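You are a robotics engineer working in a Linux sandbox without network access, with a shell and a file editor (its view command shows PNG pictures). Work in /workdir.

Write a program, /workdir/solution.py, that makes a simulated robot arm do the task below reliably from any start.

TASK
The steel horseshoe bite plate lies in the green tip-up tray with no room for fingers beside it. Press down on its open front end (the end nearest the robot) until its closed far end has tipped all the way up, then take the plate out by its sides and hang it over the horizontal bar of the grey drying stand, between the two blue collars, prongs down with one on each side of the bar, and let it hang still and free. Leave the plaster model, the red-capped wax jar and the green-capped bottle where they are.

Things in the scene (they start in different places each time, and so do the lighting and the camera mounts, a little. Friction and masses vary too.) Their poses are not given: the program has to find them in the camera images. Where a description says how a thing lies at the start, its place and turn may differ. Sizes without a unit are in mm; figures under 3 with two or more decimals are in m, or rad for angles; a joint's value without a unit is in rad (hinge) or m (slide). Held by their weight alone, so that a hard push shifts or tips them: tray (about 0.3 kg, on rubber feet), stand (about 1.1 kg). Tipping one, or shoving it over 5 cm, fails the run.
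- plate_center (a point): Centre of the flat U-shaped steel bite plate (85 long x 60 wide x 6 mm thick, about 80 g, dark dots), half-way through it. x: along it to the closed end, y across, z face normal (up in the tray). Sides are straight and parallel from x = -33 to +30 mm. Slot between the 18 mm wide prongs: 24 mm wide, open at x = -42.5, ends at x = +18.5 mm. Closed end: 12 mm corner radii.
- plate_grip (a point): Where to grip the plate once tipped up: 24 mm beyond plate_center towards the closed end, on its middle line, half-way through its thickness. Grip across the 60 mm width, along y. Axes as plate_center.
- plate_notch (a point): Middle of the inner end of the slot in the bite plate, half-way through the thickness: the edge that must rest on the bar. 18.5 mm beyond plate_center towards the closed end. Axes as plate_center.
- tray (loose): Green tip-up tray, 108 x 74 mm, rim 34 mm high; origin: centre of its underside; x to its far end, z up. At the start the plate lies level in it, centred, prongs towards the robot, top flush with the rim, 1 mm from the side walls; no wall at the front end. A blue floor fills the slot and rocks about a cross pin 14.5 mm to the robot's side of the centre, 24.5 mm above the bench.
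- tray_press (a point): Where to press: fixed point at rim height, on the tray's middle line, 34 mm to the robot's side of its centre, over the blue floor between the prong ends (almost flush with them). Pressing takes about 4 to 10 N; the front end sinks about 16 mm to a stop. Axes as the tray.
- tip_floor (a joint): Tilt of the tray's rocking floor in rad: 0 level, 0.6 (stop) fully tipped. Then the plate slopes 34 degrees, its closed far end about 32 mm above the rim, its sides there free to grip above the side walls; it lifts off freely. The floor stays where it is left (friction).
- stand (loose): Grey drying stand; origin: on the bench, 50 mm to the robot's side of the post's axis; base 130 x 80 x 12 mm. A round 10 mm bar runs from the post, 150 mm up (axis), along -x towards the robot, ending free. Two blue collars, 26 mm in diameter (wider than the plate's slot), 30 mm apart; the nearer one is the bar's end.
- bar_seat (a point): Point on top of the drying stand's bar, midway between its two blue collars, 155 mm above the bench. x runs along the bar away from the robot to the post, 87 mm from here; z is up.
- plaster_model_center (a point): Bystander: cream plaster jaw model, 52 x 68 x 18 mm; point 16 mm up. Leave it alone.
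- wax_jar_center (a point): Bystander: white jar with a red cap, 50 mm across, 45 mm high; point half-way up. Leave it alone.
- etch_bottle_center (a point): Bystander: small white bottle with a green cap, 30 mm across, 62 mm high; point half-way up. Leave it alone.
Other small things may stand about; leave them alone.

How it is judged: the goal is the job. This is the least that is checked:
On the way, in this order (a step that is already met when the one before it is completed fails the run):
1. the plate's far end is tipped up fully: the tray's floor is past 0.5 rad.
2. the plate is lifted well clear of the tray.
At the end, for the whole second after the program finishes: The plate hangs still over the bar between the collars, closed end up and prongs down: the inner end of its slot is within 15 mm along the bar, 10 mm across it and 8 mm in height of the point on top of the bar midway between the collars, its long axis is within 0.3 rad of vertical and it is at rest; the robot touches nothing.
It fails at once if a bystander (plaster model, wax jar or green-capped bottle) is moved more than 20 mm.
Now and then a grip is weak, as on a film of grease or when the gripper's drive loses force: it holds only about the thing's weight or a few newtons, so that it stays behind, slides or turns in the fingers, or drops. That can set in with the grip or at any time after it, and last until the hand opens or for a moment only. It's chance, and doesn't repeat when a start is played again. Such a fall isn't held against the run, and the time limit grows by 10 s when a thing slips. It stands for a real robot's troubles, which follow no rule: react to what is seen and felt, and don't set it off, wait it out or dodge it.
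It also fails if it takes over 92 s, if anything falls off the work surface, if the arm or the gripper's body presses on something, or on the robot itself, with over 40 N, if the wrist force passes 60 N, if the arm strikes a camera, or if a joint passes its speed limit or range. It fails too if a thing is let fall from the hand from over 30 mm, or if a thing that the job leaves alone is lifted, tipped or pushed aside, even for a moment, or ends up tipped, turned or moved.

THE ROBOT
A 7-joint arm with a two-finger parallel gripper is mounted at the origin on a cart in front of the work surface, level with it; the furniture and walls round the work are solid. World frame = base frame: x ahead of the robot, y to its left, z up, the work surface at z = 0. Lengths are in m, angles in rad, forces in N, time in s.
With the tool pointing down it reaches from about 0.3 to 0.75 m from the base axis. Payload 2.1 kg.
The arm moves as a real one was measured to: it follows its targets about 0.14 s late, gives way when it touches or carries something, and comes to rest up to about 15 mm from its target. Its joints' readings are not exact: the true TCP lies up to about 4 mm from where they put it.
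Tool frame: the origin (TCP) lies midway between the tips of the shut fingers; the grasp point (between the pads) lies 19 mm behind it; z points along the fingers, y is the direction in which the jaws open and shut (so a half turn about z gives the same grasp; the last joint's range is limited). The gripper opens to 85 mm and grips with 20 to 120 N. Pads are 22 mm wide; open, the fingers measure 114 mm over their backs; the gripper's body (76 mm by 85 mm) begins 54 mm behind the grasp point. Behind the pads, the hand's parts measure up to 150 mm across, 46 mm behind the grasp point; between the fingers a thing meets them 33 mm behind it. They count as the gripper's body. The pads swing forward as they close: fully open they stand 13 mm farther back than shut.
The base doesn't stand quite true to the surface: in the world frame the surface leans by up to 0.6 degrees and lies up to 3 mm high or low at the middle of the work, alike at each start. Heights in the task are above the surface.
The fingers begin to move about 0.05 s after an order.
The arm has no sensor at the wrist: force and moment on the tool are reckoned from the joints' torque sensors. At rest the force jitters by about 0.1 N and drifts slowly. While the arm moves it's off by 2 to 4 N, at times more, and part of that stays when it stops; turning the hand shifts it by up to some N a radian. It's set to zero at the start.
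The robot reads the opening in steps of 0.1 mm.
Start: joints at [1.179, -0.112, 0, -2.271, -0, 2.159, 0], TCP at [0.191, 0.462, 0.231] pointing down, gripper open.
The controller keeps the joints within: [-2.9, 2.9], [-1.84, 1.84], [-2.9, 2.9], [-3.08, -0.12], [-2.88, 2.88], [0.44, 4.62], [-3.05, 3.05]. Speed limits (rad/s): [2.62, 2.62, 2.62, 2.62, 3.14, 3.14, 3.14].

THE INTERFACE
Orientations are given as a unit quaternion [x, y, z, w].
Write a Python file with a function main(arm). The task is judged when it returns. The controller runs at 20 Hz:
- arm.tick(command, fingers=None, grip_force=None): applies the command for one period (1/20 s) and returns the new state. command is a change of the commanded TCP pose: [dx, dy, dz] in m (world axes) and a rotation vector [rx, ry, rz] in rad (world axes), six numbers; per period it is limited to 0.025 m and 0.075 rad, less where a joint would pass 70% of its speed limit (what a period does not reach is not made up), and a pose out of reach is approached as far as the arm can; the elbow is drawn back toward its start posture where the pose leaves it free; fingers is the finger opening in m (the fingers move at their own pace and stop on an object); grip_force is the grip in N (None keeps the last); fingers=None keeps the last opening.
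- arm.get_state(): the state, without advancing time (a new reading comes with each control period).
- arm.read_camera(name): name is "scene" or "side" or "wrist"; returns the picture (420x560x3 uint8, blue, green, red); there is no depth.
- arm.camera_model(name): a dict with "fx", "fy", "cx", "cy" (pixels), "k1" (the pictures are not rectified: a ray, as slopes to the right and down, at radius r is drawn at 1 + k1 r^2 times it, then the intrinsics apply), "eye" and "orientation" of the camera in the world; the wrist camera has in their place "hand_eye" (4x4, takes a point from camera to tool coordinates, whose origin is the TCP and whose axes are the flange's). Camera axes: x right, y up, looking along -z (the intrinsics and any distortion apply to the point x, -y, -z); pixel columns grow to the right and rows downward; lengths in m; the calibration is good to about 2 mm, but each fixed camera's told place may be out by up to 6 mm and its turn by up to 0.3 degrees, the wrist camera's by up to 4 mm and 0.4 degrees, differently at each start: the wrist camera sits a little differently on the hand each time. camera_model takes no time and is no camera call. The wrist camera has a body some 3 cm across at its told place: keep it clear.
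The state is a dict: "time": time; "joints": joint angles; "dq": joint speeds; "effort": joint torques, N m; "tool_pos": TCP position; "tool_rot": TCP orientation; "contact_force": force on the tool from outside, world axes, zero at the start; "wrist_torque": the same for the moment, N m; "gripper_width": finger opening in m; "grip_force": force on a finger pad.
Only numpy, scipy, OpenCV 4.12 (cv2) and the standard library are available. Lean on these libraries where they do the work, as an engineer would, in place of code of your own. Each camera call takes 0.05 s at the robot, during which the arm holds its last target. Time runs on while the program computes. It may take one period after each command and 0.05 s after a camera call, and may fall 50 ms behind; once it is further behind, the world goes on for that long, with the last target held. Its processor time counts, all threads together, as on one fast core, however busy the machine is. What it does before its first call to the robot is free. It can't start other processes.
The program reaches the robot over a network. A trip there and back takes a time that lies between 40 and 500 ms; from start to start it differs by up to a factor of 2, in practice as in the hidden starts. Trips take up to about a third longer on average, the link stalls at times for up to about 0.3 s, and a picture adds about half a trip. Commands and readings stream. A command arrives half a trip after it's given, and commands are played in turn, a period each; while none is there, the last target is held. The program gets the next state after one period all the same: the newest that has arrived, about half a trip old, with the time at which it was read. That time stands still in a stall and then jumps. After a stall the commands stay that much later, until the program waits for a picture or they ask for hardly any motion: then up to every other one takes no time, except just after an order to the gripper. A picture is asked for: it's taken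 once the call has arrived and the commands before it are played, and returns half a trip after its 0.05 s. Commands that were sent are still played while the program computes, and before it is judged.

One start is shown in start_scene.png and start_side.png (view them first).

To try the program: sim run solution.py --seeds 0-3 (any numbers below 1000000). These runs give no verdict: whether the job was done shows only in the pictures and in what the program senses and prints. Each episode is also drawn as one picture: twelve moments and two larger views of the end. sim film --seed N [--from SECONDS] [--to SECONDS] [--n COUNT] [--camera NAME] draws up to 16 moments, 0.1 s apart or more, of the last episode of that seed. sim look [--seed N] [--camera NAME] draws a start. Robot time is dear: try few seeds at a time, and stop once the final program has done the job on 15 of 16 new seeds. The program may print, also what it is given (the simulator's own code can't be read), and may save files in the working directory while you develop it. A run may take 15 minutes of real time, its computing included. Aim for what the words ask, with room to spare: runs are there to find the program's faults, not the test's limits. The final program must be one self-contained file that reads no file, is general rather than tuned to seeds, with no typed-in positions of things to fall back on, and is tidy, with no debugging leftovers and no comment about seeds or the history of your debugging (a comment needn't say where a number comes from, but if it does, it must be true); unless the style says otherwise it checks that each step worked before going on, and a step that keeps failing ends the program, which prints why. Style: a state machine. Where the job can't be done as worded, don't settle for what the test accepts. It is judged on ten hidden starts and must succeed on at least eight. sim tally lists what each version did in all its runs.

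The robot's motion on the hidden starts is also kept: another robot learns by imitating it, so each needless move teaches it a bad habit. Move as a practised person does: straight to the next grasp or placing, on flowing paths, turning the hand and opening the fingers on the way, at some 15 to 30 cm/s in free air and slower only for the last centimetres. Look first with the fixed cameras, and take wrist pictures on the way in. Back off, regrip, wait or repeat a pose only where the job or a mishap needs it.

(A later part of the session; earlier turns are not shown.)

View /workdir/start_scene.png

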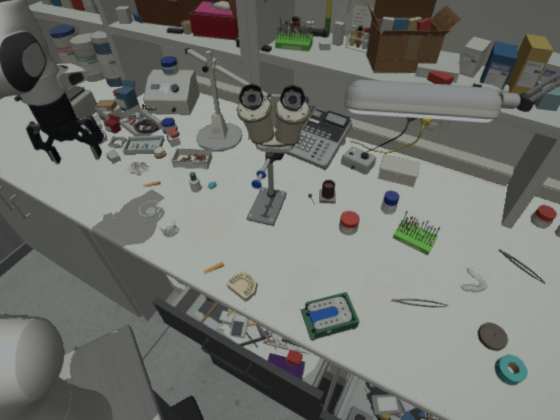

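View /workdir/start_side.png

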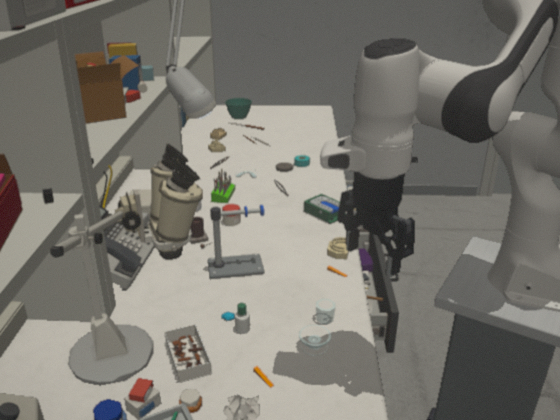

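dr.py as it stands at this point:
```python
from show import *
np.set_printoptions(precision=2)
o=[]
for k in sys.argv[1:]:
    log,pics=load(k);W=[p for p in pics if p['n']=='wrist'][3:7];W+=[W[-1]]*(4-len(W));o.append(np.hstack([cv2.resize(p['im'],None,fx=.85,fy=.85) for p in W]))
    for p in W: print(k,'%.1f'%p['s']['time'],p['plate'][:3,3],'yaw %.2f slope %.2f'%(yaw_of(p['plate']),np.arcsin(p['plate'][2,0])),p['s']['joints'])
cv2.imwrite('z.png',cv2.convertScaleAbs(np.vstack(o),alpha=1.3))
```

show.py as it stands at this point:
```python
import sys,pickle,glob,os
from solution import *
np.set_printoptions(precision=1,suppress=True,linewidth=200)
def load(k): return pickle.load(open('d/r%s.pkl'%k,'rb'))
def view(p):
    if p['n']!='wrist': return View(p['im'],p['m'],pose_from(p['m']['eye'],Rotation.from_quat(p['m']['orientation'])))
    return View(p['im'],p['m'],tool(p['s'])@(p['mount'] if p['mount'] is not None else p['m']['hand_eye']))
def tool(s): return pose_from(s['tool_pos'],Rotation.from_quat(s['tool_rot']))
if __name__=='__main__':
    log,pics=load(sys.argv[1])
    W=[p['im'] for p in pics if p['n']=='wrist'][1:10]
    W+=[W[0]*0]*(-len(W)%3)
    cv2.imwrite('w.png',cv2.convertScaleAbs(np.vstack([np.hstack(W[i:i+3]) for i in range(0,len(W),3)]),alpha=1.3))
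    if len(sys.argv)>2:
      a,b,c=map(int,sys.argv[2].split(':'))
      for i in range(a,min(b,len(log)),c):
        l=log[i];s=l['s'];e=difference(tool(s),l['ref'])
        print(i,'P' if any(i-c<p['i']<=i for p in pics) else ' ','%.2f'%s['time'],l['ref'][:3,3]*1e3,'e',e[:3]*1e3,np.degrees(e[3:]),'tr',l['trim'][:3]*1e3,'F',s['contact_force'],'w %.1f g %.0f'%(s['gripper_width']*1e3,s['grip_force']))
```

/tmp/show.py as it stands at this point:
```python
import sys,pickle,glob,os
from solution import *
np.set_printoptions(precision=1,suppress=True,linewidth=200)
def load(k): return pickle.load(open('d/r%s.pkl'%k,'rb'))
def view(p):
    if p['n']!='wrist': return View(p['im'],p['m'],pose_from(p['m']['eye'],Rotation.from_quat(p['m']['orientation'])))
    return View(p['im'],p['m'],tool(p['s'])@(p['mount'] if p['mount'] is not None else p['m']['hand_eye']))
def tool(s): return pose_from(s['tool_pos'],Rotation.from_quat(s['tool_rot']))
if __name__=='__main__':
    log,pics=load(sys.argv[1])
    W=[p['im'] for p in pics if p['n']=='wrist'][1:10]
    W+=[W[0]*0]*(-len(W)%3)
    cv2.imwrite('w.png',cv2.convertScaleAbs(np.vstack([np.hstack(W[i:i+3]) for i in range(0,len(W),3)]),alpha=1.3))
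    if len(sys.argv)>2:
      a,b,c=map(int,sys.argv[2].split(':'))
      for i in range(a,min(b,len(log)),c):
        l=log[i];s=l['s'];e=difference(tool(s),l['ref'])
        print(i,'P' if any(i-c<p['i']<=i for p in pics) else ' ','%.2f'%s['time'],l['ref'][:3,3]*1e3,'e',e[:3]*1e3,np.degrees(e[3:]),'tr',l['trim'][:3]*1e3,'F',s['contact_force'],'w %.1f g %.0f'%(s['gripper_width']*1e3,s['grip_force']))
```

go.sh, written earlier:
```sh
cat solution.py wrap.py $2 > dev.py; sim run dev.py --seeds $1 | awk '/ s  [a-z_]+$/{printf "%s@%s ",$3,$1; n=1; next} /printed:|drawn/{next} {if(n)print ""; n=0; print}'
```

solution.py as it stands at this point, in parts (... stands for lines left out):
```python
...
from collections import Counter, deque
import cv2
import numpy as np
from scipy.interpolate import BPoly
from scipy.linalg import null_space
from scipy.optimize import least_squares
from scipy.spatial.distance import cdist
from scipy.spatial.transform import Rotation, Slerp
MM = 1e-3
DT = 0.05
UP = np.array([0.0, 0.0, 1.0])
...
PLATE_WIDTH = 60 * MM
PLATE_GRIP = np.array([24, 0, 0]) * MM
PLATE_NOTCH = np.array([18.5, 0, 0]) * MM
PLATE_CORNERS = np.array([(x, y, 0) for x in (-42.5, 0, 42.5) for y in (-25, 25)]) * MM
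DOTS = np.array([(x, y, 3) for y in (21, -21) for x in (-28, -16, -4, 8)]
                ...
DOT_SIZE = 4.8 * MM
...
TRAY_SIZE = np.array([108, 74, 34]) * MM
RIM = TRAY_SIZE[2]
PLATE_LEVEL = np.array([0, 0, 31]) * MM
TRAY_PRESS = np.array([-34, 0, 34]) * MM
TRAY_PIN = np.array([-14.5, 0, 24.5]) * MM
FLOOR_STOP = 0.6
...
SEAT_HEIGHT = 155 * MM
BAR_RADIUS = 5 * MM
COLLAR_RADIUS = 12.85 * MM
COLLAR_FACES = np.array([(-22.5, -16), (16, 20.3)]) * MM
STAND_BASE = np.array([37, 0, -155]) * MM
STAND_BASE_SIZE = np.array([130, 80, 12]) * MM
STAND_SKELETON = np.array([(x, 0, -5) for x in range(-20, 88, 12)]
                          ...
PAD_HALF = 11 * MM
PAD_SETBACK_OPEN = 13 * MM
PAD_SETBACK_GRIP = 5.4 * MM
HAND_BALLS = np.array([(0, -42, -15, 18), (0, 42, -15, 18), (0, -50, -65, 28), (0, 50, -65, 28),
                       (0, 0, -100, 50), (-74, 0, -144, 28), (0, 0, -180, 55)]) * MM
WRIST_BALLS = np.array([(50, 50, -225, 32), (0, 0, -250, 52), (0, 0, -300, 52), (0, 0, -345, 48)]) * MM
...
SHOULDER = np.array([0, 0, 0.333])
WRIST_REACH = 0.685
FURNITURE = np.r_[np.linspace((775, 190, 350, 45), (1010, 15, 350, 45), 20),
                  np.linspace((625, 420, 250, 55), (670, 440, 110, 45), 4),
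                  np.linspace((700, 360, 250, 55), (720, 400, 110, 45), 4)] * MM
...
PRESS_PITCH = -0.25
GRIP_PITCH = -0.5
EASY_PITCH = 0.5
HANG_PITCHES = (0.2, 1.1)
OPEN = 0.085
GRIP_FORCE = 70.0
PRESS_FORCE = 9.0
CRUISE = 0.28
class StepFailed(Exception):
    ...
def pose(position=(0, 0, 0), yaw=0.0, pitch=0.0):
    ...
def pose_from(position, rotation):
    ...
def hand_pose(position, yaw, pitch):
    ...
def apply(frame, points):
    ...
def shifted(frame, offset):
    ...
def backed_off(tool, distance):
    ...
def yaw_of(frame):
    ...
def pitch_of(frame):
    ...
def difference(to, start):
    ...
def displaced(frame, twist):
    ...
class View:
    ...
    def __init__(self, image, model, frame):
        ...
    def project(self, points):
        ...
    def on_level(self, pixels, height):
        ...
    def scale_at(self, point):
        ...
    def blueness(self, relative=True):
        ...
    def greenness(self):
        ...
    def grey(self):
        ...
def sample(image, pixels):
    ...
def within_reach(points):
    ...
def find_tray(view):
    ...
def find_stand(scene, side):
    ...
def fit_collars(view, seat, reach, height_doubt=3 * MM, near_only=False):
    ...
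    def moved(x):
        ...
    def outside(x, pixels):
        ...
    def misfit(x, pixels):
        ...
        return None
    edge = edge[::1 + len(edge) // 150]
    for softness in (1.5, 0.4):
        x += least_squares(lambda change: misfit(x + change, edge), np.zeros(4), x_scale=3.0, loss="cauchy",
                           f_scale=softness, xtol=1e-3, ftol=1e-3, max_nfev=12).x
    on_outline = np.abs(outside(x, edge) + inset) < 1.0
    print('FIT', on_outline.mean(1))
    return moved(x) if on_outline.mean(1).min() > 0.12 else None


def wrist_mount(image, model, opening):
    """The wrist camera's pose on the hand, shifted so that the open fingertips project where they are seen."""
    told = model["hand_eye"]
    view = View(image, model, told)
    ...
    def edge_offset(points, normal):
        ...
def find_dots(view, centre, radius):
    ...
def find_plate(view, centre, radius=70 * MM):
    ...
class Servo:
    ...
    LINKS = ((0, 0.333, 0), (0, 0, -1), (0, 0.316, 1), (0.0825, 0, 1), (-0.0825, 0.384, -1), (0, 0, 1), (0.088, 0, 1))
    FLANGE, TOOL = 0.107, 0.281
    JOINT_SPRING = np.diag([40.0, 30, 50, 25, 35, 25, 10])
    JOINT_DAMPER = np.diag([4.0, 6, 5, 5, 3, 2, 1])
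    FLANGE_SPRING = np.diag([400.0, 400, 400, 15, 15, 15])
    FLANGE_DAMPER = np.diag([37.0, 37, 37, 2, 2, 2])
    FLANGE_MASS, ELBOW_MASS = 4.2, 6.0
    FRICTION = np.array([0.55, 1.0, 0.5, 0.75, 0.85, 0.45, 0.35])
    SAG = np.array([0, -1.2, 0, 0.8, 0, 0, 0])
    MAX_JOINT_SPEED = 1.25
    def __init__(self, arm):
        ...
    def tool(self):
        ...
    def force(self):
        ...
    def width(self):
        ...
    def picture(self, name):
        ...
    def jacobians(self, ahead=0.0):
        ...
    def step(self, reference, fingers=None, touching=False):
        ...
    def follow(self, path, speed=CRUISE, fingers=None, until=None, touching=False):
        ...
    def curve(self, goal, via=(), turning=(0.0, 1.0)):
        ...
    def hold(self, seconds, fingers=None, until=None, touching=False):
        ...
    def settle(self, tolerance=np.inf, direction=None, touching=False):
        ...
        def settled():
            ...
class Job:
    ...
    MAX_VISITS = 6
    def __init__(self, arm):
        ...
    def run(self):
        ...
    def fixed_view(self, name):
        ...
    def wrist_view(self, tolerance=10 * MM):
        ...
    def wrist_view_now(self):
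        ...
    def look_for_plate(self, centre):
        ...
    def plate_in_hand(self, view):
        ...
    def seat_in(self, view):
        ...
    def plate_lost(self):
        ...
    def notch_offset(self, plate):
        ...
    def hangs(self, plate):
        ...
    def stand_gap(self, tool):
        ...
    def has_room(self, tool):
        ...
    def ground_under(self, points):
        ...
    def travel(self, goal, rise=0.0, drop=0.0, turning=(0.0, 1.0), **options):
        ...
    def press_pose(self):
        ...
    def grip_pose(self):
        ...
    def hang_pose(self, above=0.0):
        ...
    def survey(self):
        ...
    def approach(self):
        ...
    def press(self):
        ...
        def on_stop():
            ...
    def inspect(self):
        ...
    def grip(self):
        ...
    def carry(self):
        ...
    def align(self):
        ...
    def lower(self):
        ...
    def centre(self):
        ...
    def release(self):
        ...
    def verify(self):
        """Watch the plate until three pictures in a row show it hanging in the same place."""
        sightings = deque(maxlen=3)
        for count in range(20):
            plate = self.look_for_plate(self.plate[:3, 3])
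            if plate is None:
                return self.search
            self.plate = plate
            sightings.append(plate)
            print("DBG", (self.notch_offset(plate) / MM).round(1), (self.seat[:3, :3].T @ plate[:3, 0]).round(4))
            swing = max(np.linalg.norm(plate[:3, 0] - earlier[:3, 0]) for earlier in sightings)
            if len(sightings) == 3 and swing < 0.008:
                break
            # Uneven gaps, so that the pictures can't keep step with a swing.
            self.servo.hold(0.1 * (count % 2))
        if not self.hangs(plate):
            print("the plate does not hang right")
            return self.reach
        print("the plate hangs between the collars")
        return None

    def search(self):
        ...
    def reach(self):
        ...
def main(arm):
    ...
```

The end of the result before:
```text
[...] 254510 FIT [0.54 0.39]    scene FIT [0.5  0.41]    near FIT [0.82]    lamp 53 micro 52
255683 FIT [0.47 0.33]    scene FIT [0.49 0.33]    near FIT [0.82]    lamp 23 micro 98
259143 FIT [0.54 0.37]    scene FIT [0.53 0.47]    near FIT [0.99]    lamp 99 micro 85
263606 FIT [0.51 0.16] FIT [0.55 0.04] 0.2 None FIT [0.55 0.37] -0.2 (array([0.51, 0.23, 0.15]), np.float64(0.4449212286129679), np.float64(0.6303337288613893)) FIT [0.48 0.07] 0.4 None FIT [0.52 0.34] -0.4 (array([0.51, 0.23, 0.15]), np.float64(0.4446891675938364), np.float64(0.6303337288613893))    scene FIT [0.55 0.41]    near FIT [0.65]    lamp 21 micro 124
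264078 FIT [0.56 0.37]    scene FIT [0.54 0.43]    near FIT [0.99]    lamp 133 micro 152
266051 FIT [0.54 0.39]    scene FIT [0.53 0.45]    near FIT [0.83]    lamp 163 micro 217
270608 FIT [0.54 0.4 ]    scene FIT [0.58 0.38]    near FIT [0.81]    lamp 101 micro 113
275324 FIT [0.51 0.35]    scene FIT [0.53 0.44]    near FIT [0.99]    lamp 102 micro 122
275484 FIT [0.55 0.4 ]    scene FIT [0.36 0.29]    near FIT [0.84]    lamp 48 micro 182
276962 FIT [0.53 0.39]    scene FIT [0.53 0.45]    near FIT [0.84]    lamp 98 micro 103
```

```bash
cd /workdir; sed -i "/print('FIT'/d; /print(\"DBG\"/d; s/on_outline.mean(1).min() > 0.12/on_outline.mean(1).min() > 0.23/" solution.py; python3 - <<'E'
s=open('solution.py').read()
a='''        print("the plate hangs between the collars")
'''
assert a in s
s=s.replace(a,'''        print(f"the plate hangs still: its notch is {np.round(self.notch_offset(plate) / MM, 1)} mm along, across and "
              f"above the seat, its axis {np.arccos(plate[2, 0]):.3f} rad from vertical")
''')
a='''        if not self.hangs(plate):
            print("the plate does not hang right")'''
s=s.replace(a,'''        else:
            raise StepFailed("the plate does not come to rest")
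'''+a)
s=s.replace("for count in range(20):","for count in range(40):")
open('solution.py','w').write(s)
E
. ./mk.sh; mk 18 0.066 4; sh go.sh 13,16 hook.py;  mk 14 0.066 4; sh go.sh 17 hook.py; mk 22 0.0603 4; sh go.sh 18 hook.py; sim film --seed 9 --from 8 --to 11 --n 6 --camera side
```

```text
seed 13: ran (13.62 s, 0.12 s of it while the program computed)
  peaks (forces smoothed over 0.04 s; joint_speed as a share of its limit): {'wrist_N': 18.57, 'joint_speed': 0.35}
survey@0.0 approach@0.7 press@4.3 inspect@6.7 grip@8.2 carry@9.3 
    DBG forced loosening
search@11.2 
    the plate is not in the hand
reach@12.2 
    stopped: there is no room for the hand to grip the plate where it lies
    key 263606
seed 16: ran (31.1 s, 0.58 s of it while the program computed)
  peaks (forces smoothed over 0.04 s; joint_speed as a share of its limit): {'wrist_N': 18.58, 'joint_speed': 0.68}
survey@0.0 approach@0.7 press@4.1 inspect@6.5 grip@8.1 carry@9.2 
    DBG forced loosening
search@11.0 
    the plate is not in the hand
reach@12.0 grip@15.6 carry@16.7 align@20.0 lower@20.5 centre@22.3 lower@23.6 centre@24.5 lower@24.9 centre@25.8 lower@26.1 centre@26.9 lower@27.2 centre@28.2 lower@28.6 centre@29.3 
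    stopped: the step 'lower' keeps failing
    key 255784
    DBG hang [ 1.59  0.14 -1.13 -2.49  2.83  2.6  -2.83] rel -0.09 maxdq 2.10 delay 3
2 run
seed 17: ran (37.9 s, 0.64 s of it while the program computed)
  peaks (forces smoothed over 0.04 s; joint_speed as a share of its limit): {'wrist_N': 20.31, 'joint_speed': 0.64}
survey@0.0 approach@0.7 press@4.4 inspect@6.8 grip@8.4 carry@9.5 
    DBG forced loosening
search@11.2 
    the plate is not in the hand
reach@12.1 grip@14.0 carry@15.1 align@18.4 lower@18.7 
    the slot has not gone over the bar
align@21.4 lower@21.8 
    the slot has not gone over the bar
align@24.5 lower@24.8 
    the slot has not gone over the bar
align@27.5 lower@27.8 
    the slot has not gone over the bar
align@30.5 lower@30.8 
    the slot has not gone over the bar
align@33.5 lower@33.8 
    the slot has not gone over the bar
    stopped: the step 'align' keeps failing
    key 267256
    DBG hang [ 0.14  0.09  0.04 -2.49  2.57  2.57 -2.82] rel -0.50 maxdq 1.99 delay 2
1 run
seed 18: ran (35.63 s, 0.5 s of it while the program computed)
  peaks (forces smoothed over 0.04 s; joint_speed as a share of its limit): {'wrist_N': 19.86, 'joint_speed': 0.7}
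survey@0.0 approach@0.9 press@5.0 inspect@7.3 grip@9.1 carry@10.7 
    DBG forced loosening
search@12.8 
    the plate is not in the hand
reach@13.9 grip@17.1 carry@18.4 align@22.4 lower@23.2 centre@25.3 lower@26.7 centre@27.9 lower@28.6 centre@29.8 lower@30.1 centre@31.2 lower@31.6 centre@32.4 lower@32.7 centre@33.9 
    stopped: the step 'lower' keeps failing
    key 265920
    DBG hang [-0.95 -0.61  1.57 -2.6   2.71  2.51 -2.22] rel -0.50 maxdq 1.84 delay 4
1 run
picture: /workdir/pics/part_1_9.png
```

```bash
cd /workdir; python3 dr.py 263606 255784 267256 265920; cat > lw.py <<'E'
from show import *
np.set_printoptions(precision=2)
for k in sys.argv[1:]:
    log,pics=load(k);H=[p for p in pics if p['held'] is not None]
    for p in H[:5]:
        v=view(p);T=tool(p['s']);P=find_plate(v,(T@p['held'])[:3,3]);S=fit_collars(v,p['seat'],.01,near_only=True);l=log[p['i']-1]
        print(k,'%.1f'%p['s']['time'],None if P is None else (apply(np.linalg.inv(p['seat'])@P,PLATE_NOTCH)*1e3,round(pitch_of(P),2)),None if S is None else apply(np.linalg.inv(p['seat']),S[:3,3])*1e3,'err',difference(T,l['ref'])[:3]*1e3,'F',p['s']['contact_force'],'trim',l['trim'][:3]*1e3)
E
python3 lw.py 255784 267256 265920
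```

View /workdir/z.png

View /workdir/pics/part_1_9.png

```text
263606 12.2 [0.59 0.09 0.04] yaw -0.01 slope 0.59 [ 0.25 -0.09  0.05 -2.39  0.38  2.74 -0.59]
263606 12.2 [0.59 0.09 0.04] yaw -0.01 slope 0.59 [ 0.25 -0.09  0.05 -2.39  0.38  2.74 -0.59]
263606 12.2 [0.59 0.09 0.04] yaw -0.01 slope 0.59 [ 0.25 -0.09  0.05 -2.39  0.38  2.74 -0.59]
263606 12.2 [0.59 0.09 0.04] yaw -0.01 slope 0.59 [ 0.25 -0.09  0.05 -2.39  0.38  2.74 -0.59]
255784 12.0 [0.65 0.1  0.04] yaw 0.43 slope 0.61 [ 0.31 -0.01  0.11 -2.38  1.1   3.04 -1.19]
255784 15.6 [0.62 0.18 0.  ] yaw 1.33 slope 0.01 [ 0.3   0.64  0.03 -1.74 -0.12  2.31 -0.92]
255784 20.5 [0.62 0.17 0.01] yaw 1.32 slope 0.00 [ 0.61  0.03 -0.15 -2.31  2.85  2.84 -2.91]
255784 22.1 [0.62 0.17 0.01] yaw 1.32 slope 0.00 [ 1.19  0.1  -0.74 -2.47  2.85  2.62 -2.92]
267256 12.1 [ 0.6  -0.09  0.04] yaw -0.05 slope 0.60 [-0.08  0.08  0.07 -2.08  0.13  2.28 -0.4 ]
267256 14.0 [0.59 0.   0.  ] yaw 0.39 slope -0.00 [ 0.08  0.82 -0.01 -1.4  -0.13  1.83 -0.24]
267256 18.7 [0.59 0.   0.01] yaw 0.39 slope -0.01 [ 0.2  -0.1   0.03 -2.47  2.47  2.75 -2.64]
267256 20.1 [0.59 0.   0.01] yaw 0.39 slope -0.01 [ 0.16  0.09  0.02 -2.49  2.57  2.57 -2.82]
265920 13.9 [0.57 0.04 0.04] yaw -0.31 slope 0.60 [ 0.2  -0.13  0.13 -2.38  0.22  2.57 -0.3 ]
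265920 17.1 [0.61 0.12 0.  ] yaw 2.39 slope -0.00 [ 0.44  0.45 -0.12 -2.17 -0.98  2.69 -1.18]
265920 23.2 [0.61 0.12 0.01] yaw 2.39 slope -0.01 [ 0.11 -0.17  0.41 -2.51  2.83  2.85 -2.82]
265920 25.0 [0.61 0.12 0.01] yaw 2.39 slope -0.01 [-1.03 -0.35  1.59 -2.56  2.82  2.6  -2.57]
255784 20.5 (array([32.98, -5.09, 85.84]), np.float64(1.19)) [-2.94  0.02  0.57] err [ 0.2  -0.04  0.79] F [ 2.12  0.38 -1.78] trim [-3.22  2.25  1.24]
255784 22.1 (array([ 1.78,  0.36, 18.42]), np.float64(1.2)) [-2.25 -2.54 -0.25] err [ 1.24  1.27 18.43] F [-2.07  1.46 -1.49] trim [-3.49  2.56  1.24]
255784 22.3 (array([ 1.58,  0.24, 18.5 ]), np.float64(1.2)) [-1.74 -0.65  0.05] err [ 1.19  1.09 18.51] F [-1.89  1.66 -1.82] trim [-3.49  2.56  1.24]
255784 24.3 (array([ 0.52,  0.2 , 20.13]), np.float64(1.2)) [-0.37 -0.55 -0.15] err [ 0.23  0.46 20.14] F [ 0.45  0.6  -1.25] trim [-3.91  1.92  1.24]
255784 24.5 (array([ 0.5 ,  0.26, 19.84]), np.float64(1.2)) [-0.33 -0.1  -0.31] err [ 0.14  0.48 19.89] F [ 0.15  0.81 -1.42] trim [-3.91  1.92  1.24]
267256 18.7 (array([ 5.64,  3.23, 90.83]), np.float64(1.59)) [ 1.56 -0.51 -1.17] err [-1.36 -0.96  0.66] F [1.55 0.29 3.47] trim [-0.81 -0.94  1.3 ]
267256 20.1 (array([-0.52, -0.16,  1.85]), np.float64(1.58)) None err [-0.21 -0.33  1.82] F [-0.4   0.03  0.73] trim [ 0.14 -0.96  1.3 ]
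267256 20.4 (array([-0.61, -0.43,  1.85]), np.float64(1.58)) None err [-0.14 -0.6   1.82] F [-0.59 -0.04  0.73] trim [ 0.14 -0.96  1.3 ]
267256 21.8 (array([-0.12, -1.48, 88.63]), np.float64(1.57)) [ 1.18  0.12 -1.21] err [ 0.69 -1.35 -1.37] F [ 2.44 -0.84  0.06] trim [ 0.16 -0.26  1.04]
267256 23.2 (array([-0.13,  0.05,  1.88]), np.float64(1.57)) None err [-0.04  0.02  1.86] F [ 0.77 -0.7   2.79] trim [ 0.33 -0.23  1.04]
265920 23.2 (array([ 0.24,  0.95, 88.51]), np.float64(1.57)) [4.57 2.27 0.61] err [-0.57  1.25 -0.83] F [ 2.54 -0.32 -1.77] trim [-1.94  0.96  1.84]
265920 25.0 (array([ 0.24, -0.77, 17.89]), np.float64(1.57)) [-1.95  2.69  2.14] err [ 0.81 -0.58 17.95] F [ 4.25 -0.72  0.21] trim [-0.63 -0.18  1.84]
265920 25.3 (array([ 0.77,  0.  , 19.49]), np.float64(1.57)) [-3.09 -0.72 -0.73] err [ 0.72  0.29 19.56] F [3.93 1.18 0.25] trim [-0.63 -0.18  1.84]
265920 27.6 (array([-0.65,  3.06, 24.32]), np.float64(1.57)) [-0.32  0.93 -0.66] err [-2.25  2.19 24.32] F [ 2.31  0.88 -1.08] trim [-2.34  1.1   1.84]
265920 27.9 (array([-0.81,  2.41, 24.4 ]), np.float64(1.58)) [-0.11  0.71 -0.22] err [-1.91  1.63 24.4 ] F [ 2.14  0.82 -0.29] trim [-2.34  1.1   1.84]
```

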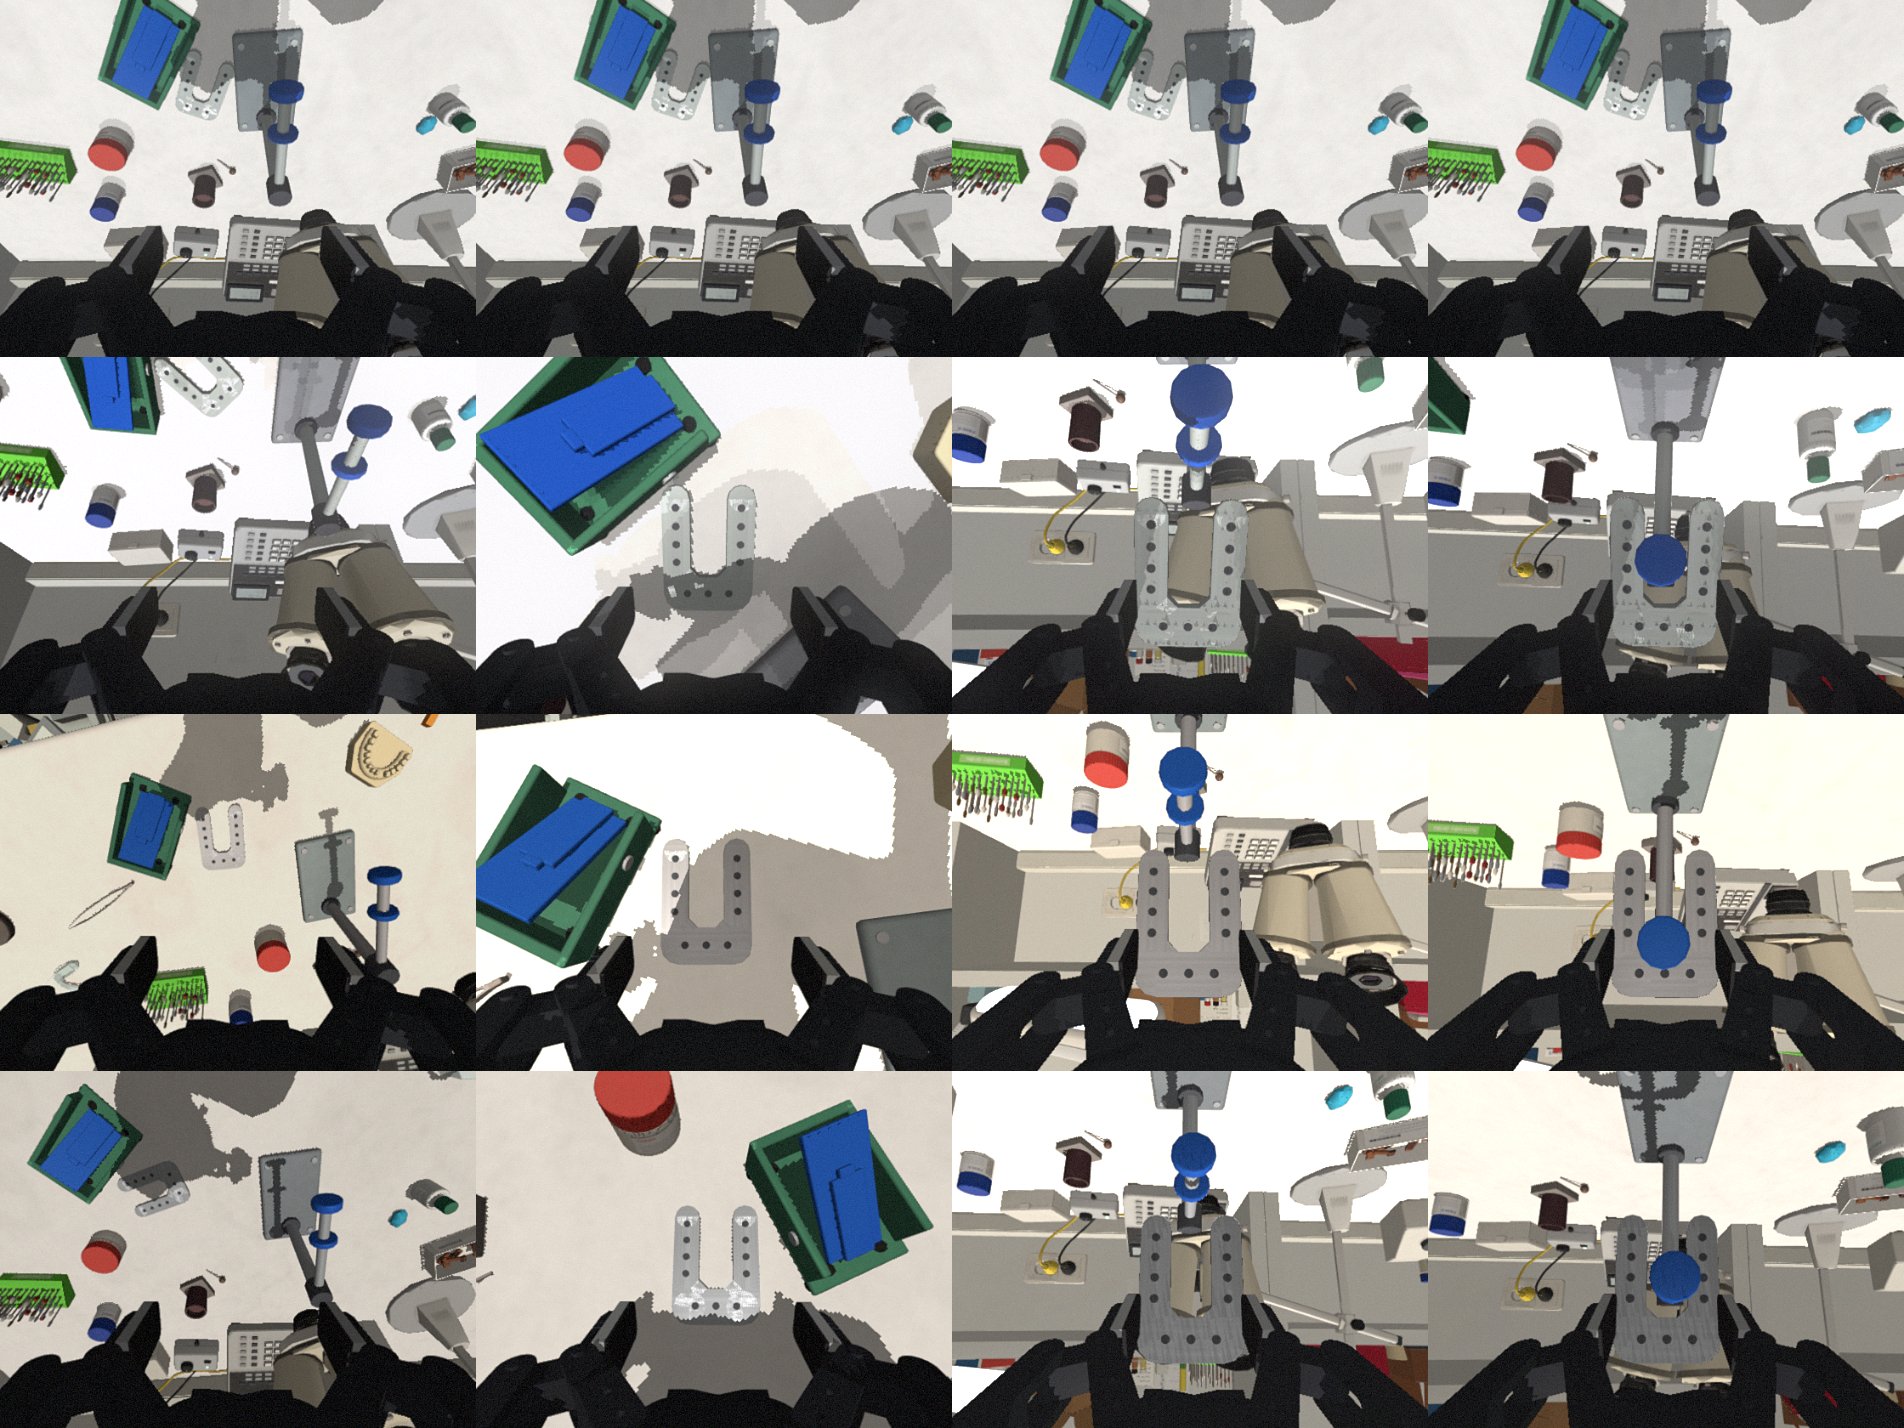

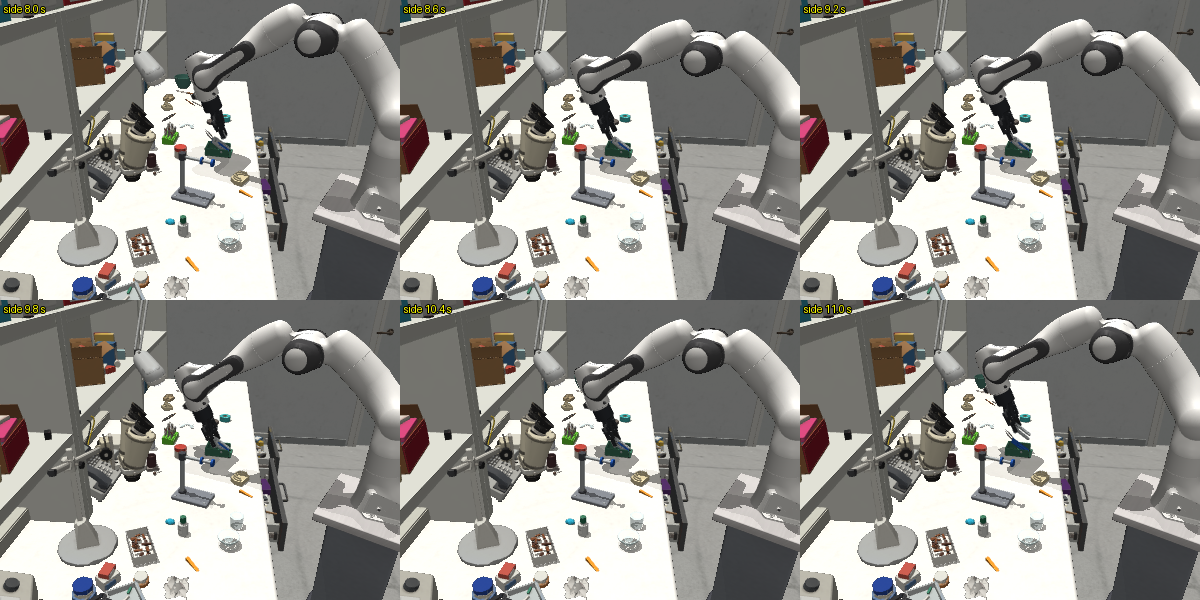

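```bash
cd /workdir; sed 's/^    on_outline = .*/&; print("slide",slide,"x",x,len(edge),on_outline.mean(1),len(pixels),level)/' solution.py > /tmp/solution.py; cp show.py lw.py /tmp/; python3 /tmp/lw.py 267256 | cut -c1-150
```

```text
slide [-1.06  0.32] x [ 1.61  0.3  -1.17  0.  ] 146 [0.8] 3724 0.18422219
267256 18.7 (array([ 5.64,  3.23, 90.83]), np.float64(1.59)) [ 1.56 -0.51 -1.17] err [-1.36 -0.96  0.66] F [1.55 0.29 3.47] trim [-0.81 -0.94  1.3 ]
267256 20.1 (array([-0.52, -0.16,  1.85]), np.float64(1.58)) None err [-0.21 -0.33  1.82] F [-0.4   0.03  0.73] trim [ 0.14 -0.96  1.3 ]
267256 20.4 (array([-0.61, -0.43,  1.85]), np.float64(1.58)) None err [-0.14 -0.6   1.82] F [-0.59 -0.04  0.73] trim [ 0.14 -0.96  1.3 ]
slide [0.08 0.51] x [ 0.97  0.7  -1.21 -0.  ] 140 [0.77] 3359 0.18415552
267256 21.8 (array([-0.12, -1.48, 88.63]), np.float64(1.57)) [ 1.18  0.12 -1.21] err [ 0.69 -1.35 -1.37] F [ 2.44 -0.84  0.06] trim [ 0.16 -0.26  1.04
267256 23.2 (array([-0.13,  0.05,  1.88]), np.float64(1.57)) None err [-0.04  0.02  1.86] F [ 0.77 -0.7   2.79] trim [ 0.33 -0.23  1.04]
```

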